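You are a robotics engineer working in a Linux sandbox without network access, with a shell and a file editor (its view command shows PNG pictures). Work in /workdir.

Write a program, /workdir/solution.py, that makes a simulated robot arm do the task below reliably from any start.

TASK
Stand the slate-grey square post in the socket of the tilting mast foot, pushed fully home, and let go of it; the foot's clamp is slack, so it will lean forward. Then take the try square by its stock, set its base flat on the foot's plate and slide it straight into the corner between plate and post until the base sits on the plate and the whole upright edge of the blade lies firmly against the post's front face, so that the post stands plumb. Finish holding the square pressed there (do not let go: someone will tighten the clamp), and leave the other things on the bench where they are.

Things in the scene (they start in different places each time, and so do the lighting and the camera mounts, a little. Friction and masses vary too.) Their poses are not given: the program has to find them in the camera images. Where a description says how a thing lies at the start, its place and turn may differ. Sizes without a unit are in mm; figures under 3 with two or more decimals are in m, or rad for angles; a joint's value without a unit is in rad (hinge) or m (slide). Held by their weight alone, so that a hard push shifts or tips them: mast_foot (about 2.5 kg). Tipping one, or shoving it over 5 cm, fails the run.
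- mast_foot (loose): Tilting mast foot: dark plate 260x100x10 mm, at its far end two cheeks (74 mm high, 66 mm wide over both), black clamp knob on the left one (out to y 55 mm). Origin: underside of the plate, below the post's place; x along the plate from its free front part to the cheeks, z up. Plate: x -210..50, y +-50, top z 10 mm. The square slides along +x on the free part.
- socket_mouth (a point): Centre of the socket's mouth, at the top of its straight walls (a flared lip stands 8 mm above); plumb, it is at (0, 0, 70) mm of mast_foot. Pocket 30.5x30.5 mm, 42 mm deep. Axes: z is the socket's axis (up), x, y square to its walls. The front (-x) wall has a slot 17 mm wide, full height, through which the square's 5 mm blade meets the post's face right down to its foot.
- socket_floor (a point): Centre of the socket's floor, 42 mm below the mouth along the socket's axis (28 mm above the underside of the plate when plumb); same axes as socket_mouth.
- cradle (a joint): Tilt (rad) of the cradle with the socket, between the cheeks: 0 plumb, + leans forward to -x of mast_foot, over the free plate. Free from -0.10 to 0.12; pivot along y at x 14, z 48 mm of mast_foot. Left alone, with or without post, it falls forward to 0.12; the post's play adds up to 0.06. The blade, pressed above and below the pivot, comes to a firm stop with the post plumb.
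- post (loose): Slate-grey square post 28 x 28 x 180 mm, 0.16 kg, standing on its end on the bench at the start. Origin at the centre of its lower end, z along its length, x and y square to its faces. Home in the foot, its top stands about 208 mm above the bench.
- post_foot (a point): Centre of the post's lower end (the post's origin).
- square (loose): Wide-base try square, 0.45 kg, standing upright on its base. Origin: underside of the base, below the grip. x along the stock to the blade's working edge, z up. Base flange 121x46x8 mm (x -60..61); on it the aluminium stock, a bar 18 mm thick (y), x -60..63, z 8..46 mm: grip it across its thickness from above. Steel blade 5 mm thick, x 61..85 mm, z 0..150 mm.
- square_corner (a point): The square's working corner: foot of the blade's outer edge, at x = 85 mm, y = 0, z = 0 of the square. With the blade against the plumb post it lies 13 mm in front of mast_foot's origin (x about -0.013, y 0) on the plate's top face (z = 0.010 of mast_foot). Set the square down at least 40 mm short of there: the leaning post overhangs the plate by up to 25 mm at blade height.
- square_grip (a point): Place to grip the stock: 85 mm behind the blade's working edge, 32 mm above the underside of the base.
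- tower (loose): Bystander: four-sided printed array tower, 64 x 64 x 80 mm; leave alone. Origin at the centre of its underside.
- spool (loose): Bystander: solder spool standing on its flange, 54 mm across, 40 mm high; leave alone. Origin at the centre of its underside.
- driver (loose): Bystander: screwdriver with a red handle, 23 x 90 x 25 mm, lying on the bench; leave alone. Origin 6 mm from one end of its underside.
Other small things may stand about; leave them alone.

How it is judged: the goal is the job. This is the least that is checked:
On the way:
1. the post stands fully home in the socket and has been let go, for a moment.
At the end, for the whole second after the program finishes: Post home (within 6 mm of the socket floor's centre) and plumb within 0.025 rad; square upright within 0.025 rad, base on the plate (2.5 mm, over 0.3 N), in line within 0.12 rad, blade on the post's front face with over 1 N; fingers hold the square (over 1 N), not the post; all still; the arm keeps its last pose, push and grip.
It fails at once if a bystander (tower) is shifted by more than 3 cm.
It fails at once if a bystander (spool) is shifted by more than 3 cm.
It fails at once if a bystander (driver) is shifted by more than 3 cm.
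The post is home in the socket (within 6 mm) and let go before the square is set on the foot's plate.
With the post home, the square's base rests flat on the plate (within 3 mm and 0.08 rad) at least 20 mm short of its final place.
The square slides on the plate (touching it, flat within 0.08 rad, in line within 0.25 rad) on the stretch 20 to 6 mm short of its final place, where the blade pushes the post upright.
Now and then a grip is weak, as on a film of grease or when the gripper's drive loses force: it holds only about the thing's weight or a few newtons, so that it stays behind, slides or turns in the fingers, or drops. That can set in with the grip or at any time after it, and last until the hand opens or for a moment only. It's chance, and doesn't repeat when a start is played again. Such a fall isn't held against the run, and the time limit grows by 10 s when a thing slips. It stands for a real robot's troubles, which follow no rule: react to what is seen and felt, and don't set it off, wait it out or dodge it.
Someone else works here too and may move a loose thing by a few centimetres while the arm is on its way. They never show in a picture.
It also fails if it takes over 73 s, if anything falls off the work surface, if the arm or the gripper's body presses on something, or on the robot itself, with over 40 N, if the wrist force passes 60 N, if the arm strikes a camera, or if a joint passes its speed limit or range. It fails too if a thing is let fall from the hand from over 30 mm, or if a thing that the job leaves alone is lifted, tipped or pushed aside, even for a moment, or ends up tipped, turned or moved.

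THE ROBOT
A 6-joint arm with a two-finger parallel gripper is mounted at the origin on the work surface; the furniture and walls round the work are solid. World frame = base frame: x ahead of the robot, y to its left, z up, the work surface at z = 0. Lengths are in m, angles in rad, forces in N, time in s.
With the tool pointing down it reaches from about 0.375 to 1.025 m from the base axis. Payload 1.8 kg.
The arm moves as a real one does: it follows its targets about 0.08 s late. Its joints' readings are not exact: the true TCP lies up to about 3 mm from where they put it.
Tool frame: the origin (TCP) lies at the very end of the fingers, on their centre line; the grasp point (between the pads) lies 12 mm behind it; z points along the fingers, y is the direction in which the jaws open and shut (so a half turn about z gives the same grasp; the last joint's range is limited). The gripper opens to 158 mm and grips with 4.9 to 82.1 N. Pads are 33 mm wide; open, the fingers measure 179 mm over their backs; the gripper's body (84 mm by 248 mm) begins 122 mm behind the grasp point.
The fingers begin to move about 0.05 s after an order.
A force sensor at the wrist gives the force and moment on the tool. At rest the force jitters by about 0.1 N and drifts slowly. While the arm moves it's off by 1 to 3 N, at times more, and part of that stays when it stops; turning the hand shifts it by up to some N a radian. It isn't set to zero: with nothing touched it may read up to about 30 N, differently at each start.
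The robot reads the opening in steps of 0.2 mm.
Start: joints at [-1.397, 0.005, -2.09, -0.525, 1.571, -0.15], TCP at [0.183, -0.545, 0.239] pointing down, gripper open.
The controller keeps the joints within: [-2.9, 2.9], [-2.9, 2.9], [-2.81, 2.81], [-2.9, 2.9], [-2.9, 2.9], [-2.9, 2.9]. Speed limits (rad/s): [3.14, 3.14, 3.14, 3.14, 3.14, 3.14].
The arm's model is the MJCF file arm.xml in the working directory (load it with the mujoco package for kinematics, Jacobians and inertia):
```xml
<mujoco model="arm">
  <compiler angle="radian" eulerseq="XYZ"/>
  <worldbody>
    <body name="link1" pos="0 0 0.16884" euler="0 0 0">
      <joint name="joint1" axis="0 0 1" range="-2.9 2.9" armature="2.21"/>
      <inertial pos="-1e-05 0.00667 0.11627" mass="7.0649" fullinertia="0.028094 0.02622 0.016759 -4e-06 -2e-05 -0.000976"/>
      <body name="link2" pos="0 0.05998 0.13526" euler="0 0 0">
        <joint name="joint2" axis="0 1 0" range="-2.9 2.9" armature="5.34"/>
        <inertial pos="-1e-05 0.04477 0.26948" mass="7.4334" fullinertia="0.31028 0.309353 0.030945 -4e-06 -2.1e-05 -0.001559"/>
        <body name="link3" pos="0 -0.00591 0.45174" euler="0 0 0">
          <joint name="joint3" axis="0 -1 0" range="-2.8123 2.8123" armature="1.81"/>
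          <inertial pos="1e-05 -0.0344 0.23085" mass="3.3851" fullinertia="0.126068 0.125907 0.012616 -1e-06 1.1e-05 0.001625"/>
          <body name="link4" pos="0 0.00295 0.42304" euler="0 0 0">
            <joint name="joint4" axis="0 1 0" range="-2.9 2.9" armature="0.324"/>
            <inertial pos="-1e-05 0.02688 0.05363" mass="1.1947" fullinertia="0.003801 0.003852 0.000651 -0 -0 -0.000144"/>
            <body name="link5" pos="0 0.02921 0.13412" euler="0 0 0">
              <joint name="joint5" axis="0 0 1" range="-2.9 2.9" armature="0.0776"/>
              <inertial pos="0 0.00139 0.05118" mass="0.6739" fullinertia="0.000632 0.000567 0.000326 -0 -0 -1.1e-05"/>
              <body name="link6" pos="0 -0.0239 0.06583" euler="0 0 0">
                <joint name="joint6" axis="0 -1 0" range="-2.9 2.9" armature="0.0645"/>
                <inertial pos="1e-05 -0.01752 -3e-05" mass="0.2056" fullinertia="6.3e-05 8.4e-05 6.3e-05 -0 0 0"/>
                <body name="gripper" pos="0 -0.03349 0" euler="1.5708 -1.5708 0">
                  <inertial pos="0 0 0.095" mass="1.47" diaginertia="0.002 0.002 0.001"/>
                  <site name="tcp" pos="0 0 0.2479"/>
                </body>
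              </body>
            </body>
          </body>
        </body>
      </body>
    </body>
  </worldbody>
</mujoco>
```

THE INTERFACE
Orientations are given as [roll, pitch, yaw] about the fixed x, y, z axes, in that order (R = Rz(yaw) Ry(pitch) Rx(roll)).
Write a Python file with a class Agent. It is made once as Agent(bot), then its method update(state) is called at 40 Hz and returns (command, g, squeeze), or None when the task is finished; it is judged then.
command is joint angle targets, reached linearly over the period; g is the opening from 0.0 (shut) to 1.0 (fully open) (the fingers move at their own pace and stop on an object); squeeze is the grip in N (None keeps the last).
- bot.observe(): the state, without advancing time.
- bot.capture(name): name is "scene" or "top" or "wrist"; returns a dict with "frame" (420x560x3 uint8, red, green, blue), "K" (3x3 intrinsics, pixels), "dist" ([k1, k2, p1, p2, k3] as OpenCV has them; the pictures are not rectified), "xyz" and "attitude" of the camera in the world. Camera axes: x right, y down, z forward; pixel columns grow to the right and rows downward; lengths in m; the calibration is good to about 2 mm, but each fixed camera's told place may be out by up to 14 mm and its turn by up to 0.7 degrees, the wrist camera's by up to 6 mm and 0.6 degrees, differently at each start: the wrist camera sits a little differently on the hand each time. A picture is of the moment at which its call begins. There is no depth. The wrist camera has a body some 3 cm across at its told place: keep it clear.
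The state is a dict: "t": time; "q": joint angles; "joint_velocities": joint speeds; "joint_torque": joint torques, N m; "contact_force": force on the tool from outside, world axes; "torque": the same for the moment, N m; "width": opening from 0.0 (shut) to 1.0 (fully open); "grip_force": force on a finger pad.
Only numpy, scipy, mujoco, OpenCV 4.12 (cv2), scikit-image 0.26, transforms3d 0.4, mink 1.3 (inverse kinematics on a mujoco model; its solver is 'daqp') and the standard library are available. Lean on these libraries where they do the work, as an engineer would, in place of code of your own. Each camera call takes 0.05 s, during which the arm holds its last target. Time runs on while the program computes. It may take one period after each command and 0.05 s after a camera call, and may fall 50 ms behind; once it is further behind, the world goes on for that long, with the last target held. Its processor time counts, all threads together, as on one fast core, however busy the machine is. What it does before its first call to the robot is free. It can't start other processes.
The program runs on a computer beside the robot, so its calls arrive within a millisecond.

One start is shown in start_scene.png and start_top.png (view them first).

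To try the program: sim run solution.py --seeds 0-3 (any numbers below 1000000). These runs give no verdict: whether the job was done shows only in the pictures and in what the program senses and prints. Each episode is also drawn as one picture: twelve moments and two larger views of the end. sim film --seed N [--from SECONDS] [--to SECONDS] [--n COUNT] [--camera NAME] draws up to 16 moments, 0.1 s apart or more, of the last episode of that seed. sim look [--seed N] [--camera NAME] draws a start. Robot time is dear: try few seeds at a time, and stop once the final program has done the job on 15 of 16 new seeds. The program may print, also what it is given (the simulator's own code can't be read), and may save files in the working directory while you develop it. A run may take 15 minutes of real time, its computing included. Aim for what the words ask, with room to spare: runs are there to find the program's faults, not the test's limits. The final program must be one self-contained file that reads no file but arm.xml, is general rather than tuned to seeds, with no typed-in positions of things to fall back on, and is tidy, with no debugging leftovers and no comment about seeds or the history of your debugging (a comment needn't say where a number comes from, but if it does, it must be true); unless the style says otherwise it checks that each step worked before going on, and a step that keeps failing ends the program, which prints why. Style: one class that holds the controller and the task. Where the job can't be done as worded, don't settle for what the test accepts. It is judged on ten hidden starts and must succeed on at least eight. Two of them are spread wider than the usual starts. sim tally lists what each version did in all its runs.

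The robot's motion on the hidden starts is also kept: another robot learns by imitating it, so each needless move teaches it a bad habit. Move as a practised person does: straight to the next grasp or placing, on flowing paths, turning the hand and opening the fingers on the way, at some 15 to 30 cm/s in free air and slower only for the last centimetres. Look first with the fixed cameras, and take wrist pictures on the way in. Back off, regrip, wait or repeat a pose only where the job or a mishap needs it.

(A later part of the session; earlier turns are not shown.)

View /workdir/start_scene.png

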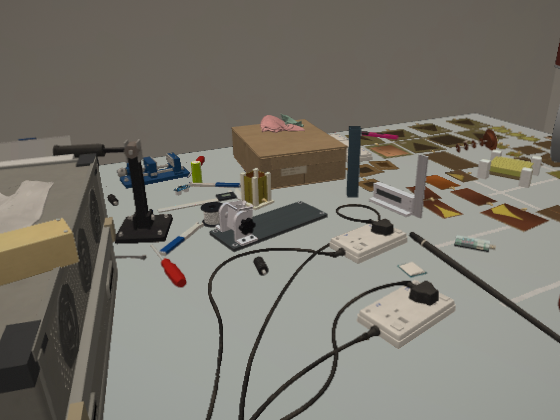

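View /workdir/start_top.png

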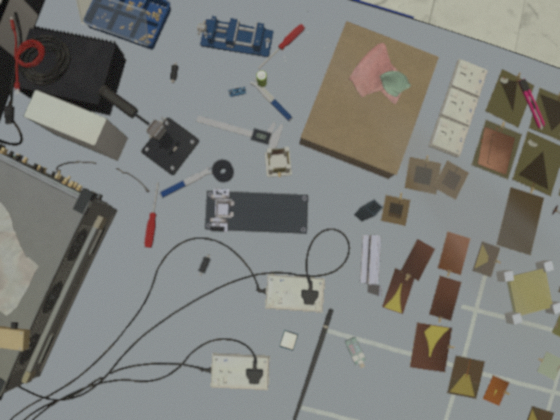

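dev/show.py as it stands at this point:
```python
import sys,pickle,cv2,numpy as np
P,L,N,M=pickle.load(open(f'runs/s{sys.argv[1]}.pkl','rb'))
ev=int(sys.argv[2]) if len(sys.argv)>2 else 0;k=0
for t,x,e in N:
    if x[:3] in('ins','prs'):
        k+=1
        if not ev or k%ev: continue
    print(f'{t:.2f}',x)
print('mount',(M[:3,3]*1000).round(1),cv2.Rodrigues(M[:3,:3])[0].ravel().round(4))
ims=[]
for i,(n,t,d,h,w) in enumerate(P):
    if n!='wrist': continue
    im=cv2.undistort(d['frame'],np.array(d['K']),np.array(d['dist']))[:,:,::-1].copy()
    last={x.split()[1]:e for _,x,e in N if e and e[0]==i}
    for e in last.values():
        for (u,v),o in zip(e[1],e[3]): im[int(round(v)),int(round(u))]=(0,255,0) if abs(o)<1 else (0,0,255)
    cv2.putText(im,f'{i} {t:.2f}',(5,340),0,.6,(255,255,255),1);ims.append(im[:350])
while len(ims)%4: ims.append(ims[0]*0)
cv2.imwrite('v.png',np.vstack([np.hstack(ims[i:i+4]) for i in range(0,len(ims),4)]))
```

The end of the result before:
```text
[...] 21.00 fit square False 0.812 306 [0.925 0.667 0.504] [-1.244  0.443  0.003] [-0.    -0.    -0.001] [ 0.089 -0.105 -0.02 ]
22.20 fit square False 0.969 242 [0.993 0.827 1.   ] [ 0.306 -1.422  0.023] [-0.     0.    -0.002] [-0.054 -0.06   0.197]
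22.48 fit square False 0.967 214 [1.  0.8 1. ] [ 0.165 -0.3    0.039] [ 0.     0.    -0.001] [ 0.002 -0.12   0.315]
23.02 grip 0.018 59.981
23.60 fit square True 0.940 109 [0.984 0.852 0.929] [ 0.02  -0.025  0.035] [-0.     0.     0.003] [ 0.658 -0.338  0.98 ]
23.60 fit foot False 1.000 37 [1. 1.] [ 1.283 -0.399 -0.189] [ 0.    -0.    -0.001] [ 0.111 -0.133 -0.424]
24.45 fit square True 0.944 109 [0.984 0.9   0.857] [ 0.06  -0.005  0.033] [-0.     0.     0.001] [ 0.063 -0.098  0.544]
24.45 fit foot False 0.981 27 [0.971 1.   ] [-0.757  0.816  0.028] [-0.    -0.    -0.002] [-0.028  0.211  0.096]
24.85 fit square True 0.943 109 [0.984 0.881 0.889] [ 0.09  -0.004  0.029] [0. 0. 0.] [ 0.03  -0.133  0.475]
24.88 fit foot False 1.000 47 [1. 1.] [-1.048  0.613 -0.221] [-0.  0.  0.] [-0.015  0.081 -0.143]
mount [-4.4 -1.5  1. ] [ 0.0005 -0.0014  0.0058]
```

```bash
cd /workdir && python dev/show.py 105 4 | awk '$1>7 && $1<19.6' | cut -c1-150
```

View /workdir/v.png

```text
7.15 fit post True 0.860 57 [0.778 0.696 1.   ] [-0.083 -0.001  0.098] [0.    0.001 0.   ] [0.011 0.    0.046]
7.15 fit foot False 0.994 90 [0.991 1.   ] [-0.321 -0.722  0.257] [-0.     0.    -0.001] [ 0.059 -0.034  0.211]
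7.22 ins [ 0.083  0.994 67.848] [ 0.645 -0.256  0.195] [-0.3    0.001  0.059] [ 0.895  0.163 -2.338]
7.33 ins [ 0.733 -0.873 68.345] [-0.065  0.056  0.247] [-0.366  0.037  0.073] [-0.471  0.398 -7.81 ]
7.42 ins [ 1.123 -2.84  65.316] [ 0.602 -0.545  0.098] [-0.351 -0.121  0.048] [-2.102  0.393 -9.45 ]
7.53 ins [-0.001 -0.375 57.407] [-0.425  0.219 -0.586] [-0.345  0.046  0.085] [-0.174  0.833 -5.913]
7.62 ins [-0.245  0.211 51.667] [ 0.103  0.424 -0.776] [-0.334 -0.019  0.06 ] [ 0.233  0.672 -3.284]
7.72 ins [ 0.081 -0.083 48.4  ] [ 0.153  0.257 -0.498] [-0.31  -0.002  0.074] [-0.049  0.352 -3.056]
7.83 ins [ 0.78   0.258 45.444] [-2.804  0.242  1.518] [-0.297  0.844  0.158] [ 0.15  -0.266 -2.966]
7.92 ins [ 0.309  1.313 42.071] [-6.208 -2.772  6.391] [-0.874  1.99   0.28 ] [ 0.773 -0.124 -1.865]
8.03 ins [ 1.345 -0.242 41.936] [-7.396 -2.801 10.817] [-0.919  2.507  0.316] [-0.978 -0.996 -1.184]
8.12 ins [ 1.345 -0.234 41.918] [-6.766 -2.777 10.743] [-0.77   2.156  0.288] [-1.477 -1.106 -0.133]
8.22 ins [ 1.338 -0.19  41.907] [-6.435 -2.419 10.788] [-0.775  2.052  0.279] [-1.921 -1.254  1.067]
8.32 ins [ 1.285  0.071 41.974] [-3.95  -1.107  6.371] [-0.499  1.194  0.167] [-2.023 -1.184  0.869]
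8.43 ins [ 1.25   0.182 41.976] [-2.828 -1.     7.147] [-0.342  0.909  0.161] [-2.061 -0.97  -0.452]
8.53 ins [ 1.245  0.251 41.947] [-2.622 -0.707  7.407] [-0.308  0.746  0.139] [-2.074 -0.857 -1.35 ]
8.62 ins [ 1.269  0.139 41.917] [-3.625 -1.153  8.767] [-0.442  1.102  0.198] [-2.275 -0.827 -1.558]
9.38 ins [ 2.221  1.747 67.258] [ 0.283 -0.53  -0.217] [-0.34  -0.009  0.08 ] [ 1.589 -2.327 -0.278]
9.47 ins [ 1.069  1.45  67.065] [-0.105 -0.106 -0.199] [-0.378 -0.016  0.082] [ 1.332 -0.719 -4.172]
9.57 ins [ 1.735 -0.45  66.827] [0.038 0.163 0.45 ] [-0.29   0.007  0.095] [-0.267 -0.612 -8.762]
9.68 ins [ 1.644 -2.56  62.608] [ 0.331 -0.097 -0.042] [-0.326 -0.068  0.071] [-2.098 -0.267 -9.512]
9.78 ins [ 0.518 -1.057 55.15 ] [-0.454 -0.381 -0.84 ] [-0.309 -0.004  0.077] [-0.898  0.276 -5.901]
9.88 ins [-0.871 -0.126 49.336] [ 0.022 -0.468 -1.107] [-0.375  0.001  0.064] [-0.153  1.164 -2.953]
9.97 ins [-0.595 -0.829 46.64 ] [-0.167  0.528 -0.314] [-0.304 -0.007  0.071] [-0.733  1.043 -3.279]
10.07 ins [-0.426 -0.407 43.556] [-2.751 -0.722  2.148] [-0.323  1.039  0.204] [-0.45   0.964 -3.29 ]
10.18 ins [ 0.137 -1.027 41.787] [-8.341 -2.686 12.6  ] [-0.586  2.696  0.362] [-1.479  0.409 -1.752]
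10.28 ins [ 0.223 -1.628 41.769] [-5.128 -1.095  8.349] [-0.332  1.473  0.214] [-2.351  0.303 -1.345]
10.38 ins [ 0.207 -1.602 41.737] [-4.722 -1.306  9.152] [-0.259  1.395  0.208] [-2.654  0.315 -1.159]
10.47 ins [ 0.202 -1.558 41.713] [-4.468 -1.023  9.628] [-0.206  1.274  0.198] [-2.9    0.28  -0.807]
10.57 ins [ 0.192 -1.524 41.697] [-4.102 -0.861 10.047] [-0.203  1.186  0.212] [-3.123  0.218 -0.255]
10.68 ins [ 0.186 -1.516 41.692] [-4.034 -0.738 10.066] [-0.192  1.146  0.204] [-3.373  0.156  0.365]
10.78 ins [ 0.145 -1.364 41.752] [-2.448 -0.321  7.124] [0.008 0.615 0.143] [-3.391  0.23   0.078]
10.88 ins [ 0.113 -1.294 41.741] [-1.839  0.027  7.745] [0.066 0.446 0.147] [-3.357  0.385 -0.935]
11.62 ins [ 0.46   1.185 67.162] [ 0.115 -0.232 -0.469] [-0.341 -0.009  0.068] [ 1.077 -0.383 -1.712]
11.72 ins [ 0.382  0.613 67.467] [-0.43  -0.184  0.356] [-0.371  0.06   0.085] [ 0.621  0.365 -6.888]
11.82 ins [ 1.387 -2.304 65.23 ] [ 0.37   0.454 -0.276] [-0.279 -0.06   0.061] [-1.886 -0.001 -9.629]
11.93 ins [ 0.556 -2.37  59.029] [ 0.098  0.092 -0.189] [-0.321 -0.038  0.086] [-1.988  0.617 -8.047]
12.03 ins [-1.053 -0.748 51.785] [ 0.078  0.002 -1.608] [-0.347  0.008  0.089] [-0.682  1.523 -3.917]
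12.12 ins [-1.329 -0.658 47.802] [-0.487 -0.038 -0.805] [-0.309 -0.001  0.068] [-0.617  1.69  -2.906]
12.22 ins [-1.517 -1.658 45.369] [-0.392 -0.432 -0.093] [-0.334 -0.037  0.075] [-1.437  2.033 -3.522]
12.32 ins [-1.24  -1.171 41.99 ] [-4.301 -0.589  5.601] [-0.348  0.891  0.167] [-1.123  1.847 -3.555]
12.43 ins [-0.667 -2.892 41.566] [-7.114 -2.759 13.29 ] [-0.766  2.356  0.266] [-3.152  1.254 -1.804]
12.53 ins [-0.62  -2.969 41.585] [-5.467 -2.102 11.311] [-0.584  1.705  0.193] [-3.605  1.031 -0.413]
12.62 ins [-0.638 -2.936 41.608] [-4.977 -1.792  9.952] [-0.504  1.515  0.195] [-3.978  0.909  0.856]
12.72 ins [-0.674 -2.7   41.801] [-2.697 -0.714  5.822] [-0.281  0.784  0.139] [-3.879  1.124 -0.677]
12.82 ins [-0.713 -2.566 41.729] [-1.691 -0.673  7.141] [-0.115  0.393  0.109] [-3.781  1.313 -1.826]
12.93 ins [-0.704 -2.457 41.678] [-0.792 -0.653  7.563] [-0.165  0.077  0.056] [-3.639  1.335 -2.602]
13.03 ins [-0.674 -2.544 41.644] [-1.642 -1.114  7.967] [-0.304  0.364  0.08 ] [-3.665  1.388 -3.233]
13.12 ins [-0.646 -2.605 41.623] [-2.184 -1.46   8.451] [-0.412  0.573  0.101] [-3.713  1.402 -3.563]
13.22 ins [-0.631 -2.63  41.602] [-2.321 -1.527  8.799] [-0.464  0.646  0.103] [-3.797  1.402 -3.675]
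13.32 ins [-0.626 -2.633 41.59 ] [-2.455 -1.685  9.087] [-0.469  0.626  0.089] [-3.874  1.382 -3.542]
13.43 ins [-0.624 -2.624 41.585] [-2.493 -1.404  9.153] [-0.464  0.593  0.105] [-3.962  1.363 -3.383]
14.22 ins [ 0.787  1.34  67.188] [-0.099 -0.09   0.097] [-0.348 -0.032  0.088] [ 1.203 -0.926 -0.04 ]
14.32 ins [ 0.971  1.569 67.07 ] [-0.011  0.012  0.061] [-0.302  0.019  0.079] [ 1.416 -0.611 -4.154]
14.43 ins [ 1.564 -0.336 66.713] [0.286 0.075 0.139] [-0.333 -0.017  0.078] [-0.173 -0.477 -8.678]
14.53 ins [ 1.735 -2.62  62.642] [ 0.062 -0.19   0.038] [-0.326 -0.055  0.062] [-2.152 -0.341 -9.545]
14.62 ins [ 0.484 -1.15  55.193] [-0.161  0.185 -0.69 ] [-0.319 -0.018  0.083] [-0.978  0.324 -6.006]
14.72 ins [-0.844 -0.116 49.268] [-0.508  0.28  -0.864] [-0.361  0.005  0.073] [-0.148  1.139 -2.953]
14.82 ins [-0.647 -0.838 46.555] [ 0.184  0.158 -0.294] [-0.298 -0.016  0.072] [-0.742  1.088 -3.255]
14.93 ins [-0.61  -0.852 43.623] [-2.178 -0.235  2.256] [-0.311  0.731  0.156] [-0.793  1.18  -3.505]
15.03 ins [-0.187 -1.249 41.766] [-8.226 -2.609 13.339] [-0.799  2.766  0.361] [-1.565  0.672 -1.77 ]
15.12 ins [-0.062 -1.824 41.755] [-4.688 -1.079  8.657] [-0.45   1.484  0.218] [-2.394  0.525 -1.191]
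15.22 ins [-0.073 -1.82  41.731] [-4.737 -0.926  9.433] [-0.405  1.492  0.23 ] [-2.717  0.522 -0.876]
15.32 ins [-0.077 -1.782 41.716] [-4.247 -0.976  9.814] [-0.383  1.368  0.239] [-2.953  0.459 -0.389]
15.43 ins [-0.082 -1.759 41.704] [-3.993 -0.747 10.163] [-0.383  1.274  0.224] [-3.188  0.382  0.246]
15.53 ins [-0.102 -1.715 41.722] [-3.437 -0.548  8.694] [-0.282  1.088  0.197] [-3.376  0.37   0.61 ]
15.62 ins [-0.137 -1.583 41.767] [-2.149 -0.176  7.64 ] [-0.177  0.696  0.167] [-3.316  0.508 -0.319]
15.72 ins [-0.155 -1.525 41.736] [-1.945 -0.105  7.964] [-0.113  0.507  0.144] [-3.287  0.599 -0.911]
16.48 ins [ 0.709  1.35  67.127] [ 0.058 -0.182 -0.349] [-0.354 -0.031  0.078] [ 1.227 -0.654 -1.708]
16.57 ins [ 1.238  1.093 67.407] [-0.226  0.038  0.426] [-0.335  0.084  0.093] [ 1.04  -0.492 -6.91 ]
16.68 ins [ 1.857 -2.    65.156] [0.453 0.16  0.023] [-0.296 -0.071  0.064] [-1.612 -0.507 -9.62 ]
16.77 ins [ 1.269 -1.944 58.939] [0.135 0.323 0.093] [-0.293 -0.031  0.07 ] [-1.615 -0.117 -8.019]
16.88 ins [-0.457 -0.407 51.731] [-0.02  -0.806 -1.158] [-0.363 -0.016  0.06 ] [-0.38   0.9   -3.904]
16.98 ins [-0.686 -0.291 47.772] [-0.434 -0.341 -0.352] [-0.304 -0.008  0.085] [-0.291  1.028 -2.922]
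17.07 ins [-0.863 -1.275 45.322] [-0.152 -0.567 -0.17 ] [-0.322 -0.056  0.077] [-1.1    1.354 -3.49 ]
17.18 ins [-0.952 -1.079 42.01 ] [-2.962 -1.545  4.276] [-0.43   0.6    0.137] [-0.974  1.522 -3.871]
17.27 ins [-0.948 -0.49  37.705] [-0.503  1.064 -0.914] [-0.044  0.052  0.097] [-0.526  1.635 -4.449]
17.38 ins [-0.98  -0.83  33.205] [-1.725  0.051  0.553] [-0.061  0.544  0.099] [-0.828  1.877 -5.471]
17.48 ins [-0.965 -0.743 27.177] [-1.366  0.226  0.216] [-0.04   0.292  0.069] [-0.756  1.821 -5.416]
17.57 ins [-0.935 -0.614 21.12 ] [-0.237 -0.244 -0.353] [-0.162 -0.015  0.075] [-0.613  1.655 -5.225]
17.68 ins [-0.889 -0.618 15.296] [-0.044 -0.571 -0.281] [-0.309  0.023  0.086] [-0.577  1.53  -5.316]
17.77 ins [-0.833 -0.308  9.286] [-0.048 -0.192 -0.016] [-0.354 -0.068  0.068] [-0.324  1.164 -3.179]
17.88 ins [-0.846  0.59   4.894] [ 0.042 -0.53  -0.982] [-0.323 -0.001  0.087] [ 0.41   0.752 -0.32 ]
17.98 ins [-0.358  0.025  4.077] [-0.453 -0.378 -0.536] [-0.323  0.002  0.075] [-0.04   0.386 -0.754]
18.07 ins [ 0.226 -0.625  3.775] [-0.17  -0.591 -0.189] [-0.286  0.038  0.097] [-0.572  0.016 -1.696]
18.18 ins [-0.033 -0.357  2.39 ] [-0.772 -0.614 -0.572] [-0.325 -0.017  0.057] [-0.332  0.195 -1.486]
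18.27 ins [-0.14  -0.065  0.926] [-0.211 -0.757 -0.663] [-0.324 -0.021  0.068] [-0.089  0.245 -1.212]
18.38 ins [ 0.08  -0.679  0.285] [-0.776 -0.932  1.188] [-0.379  0.182  0.065] [-0.598  0.148 -1.702]
18.48 ins [ 0.219 -0.998  0.184] [-6.98  -4.208 10.863] [-1.114  2.197  0.213] [-0.847  0.006 -1.569]
19.52 fit post False 0.945 113 [1.    0.909 0.939] [-0.92   0.266 -2.564] [ 0.005  0.002 -0.003] [-0.061 -0.118 -0.098]
19.52 home [-0.936  0.453 -2.619]
```

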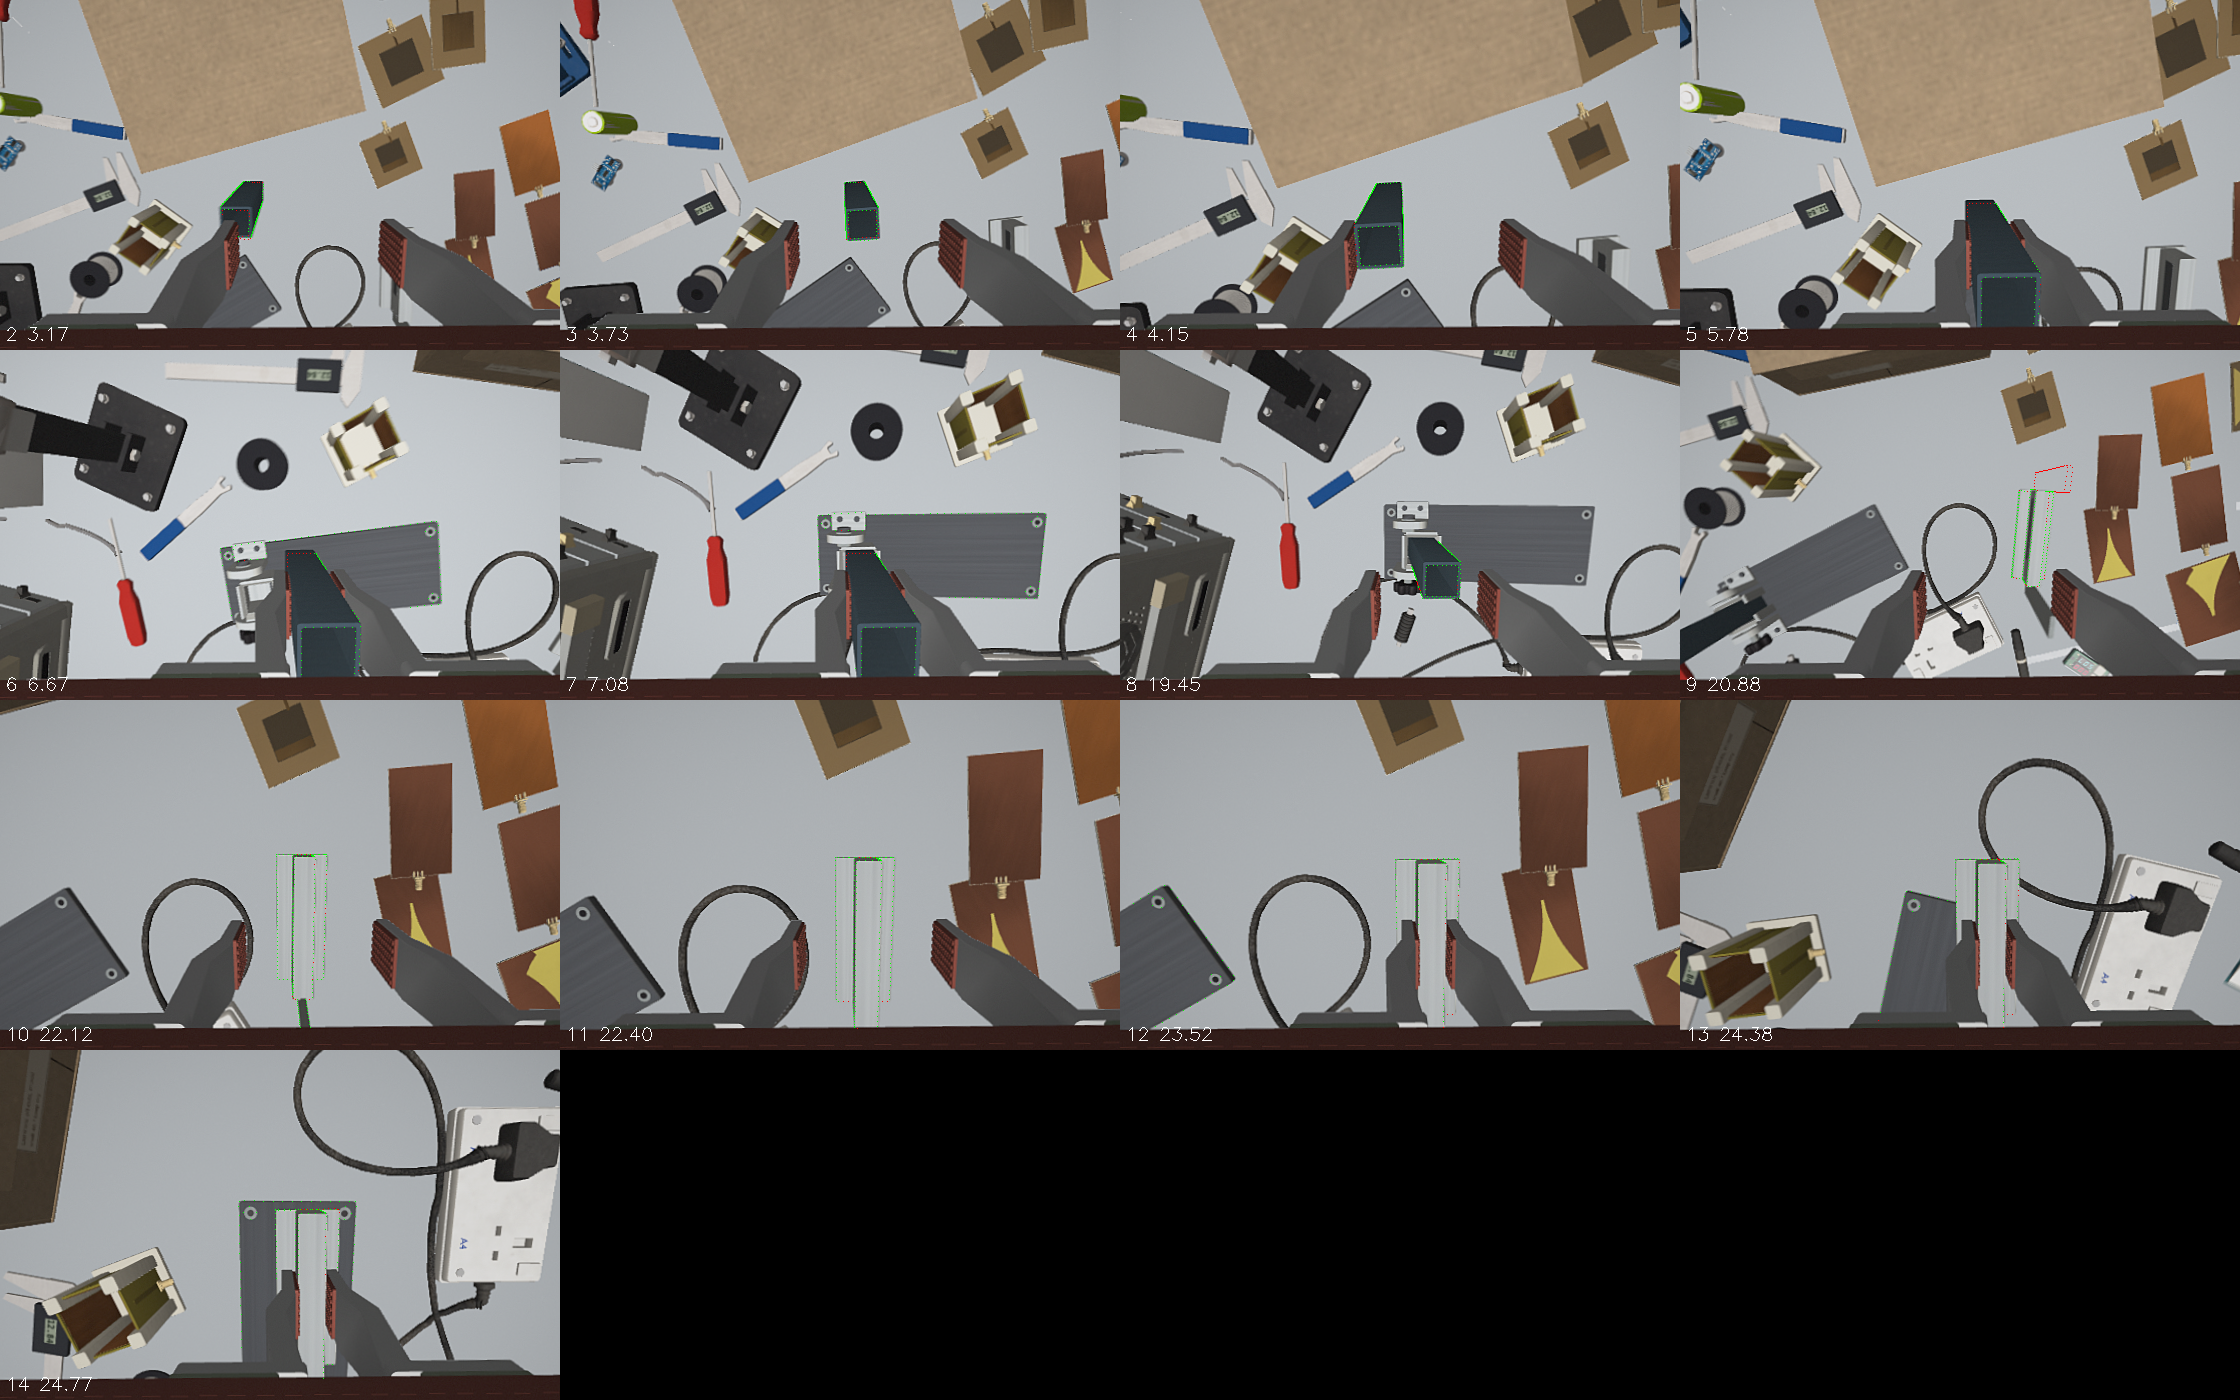

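```bash
cd /workdir && cat > dev/zoom.py <<'P'
import sys,pickle,cv2,numpy as np
out=[]
for a in sys.argv[1:]:
    s,i=a.split(':');i=int(i)
    P,L,N,M=pickle.load(open(f'runs/s{s}.pkl','rb'))
    d=P[i][2];im=cv2.undistort(d['frame'],np.array(d['K']),np.array(d['dist']))[:,:,::-1]
    im=(255*(im/255.)**.6).astype(np.uint8)
    x0,y0,k=255,170,4;im=cv2.resize(im[y0:345,x0:385],None,fx=k,fy=k,interpolation=cv2.INTER_CUBIC)
    e=[e for _,x,e in N if e and e[0]==i and 'foot' not in x][-1]
    for (u,v),o in zip(e[1],e[3]): cv2.circle(im,(int((u-x0+.5)*k),int((v-y0+.5)*k)),2,(0,255,0) if abs(o)<1.2 else (0,0,255),-1)
    out.append(im)
cv2.imwrite('v.png',np.hstack(out))
P
python dev/zoom.py 105:5 105:7 104:5
```

View /workdir/v.png

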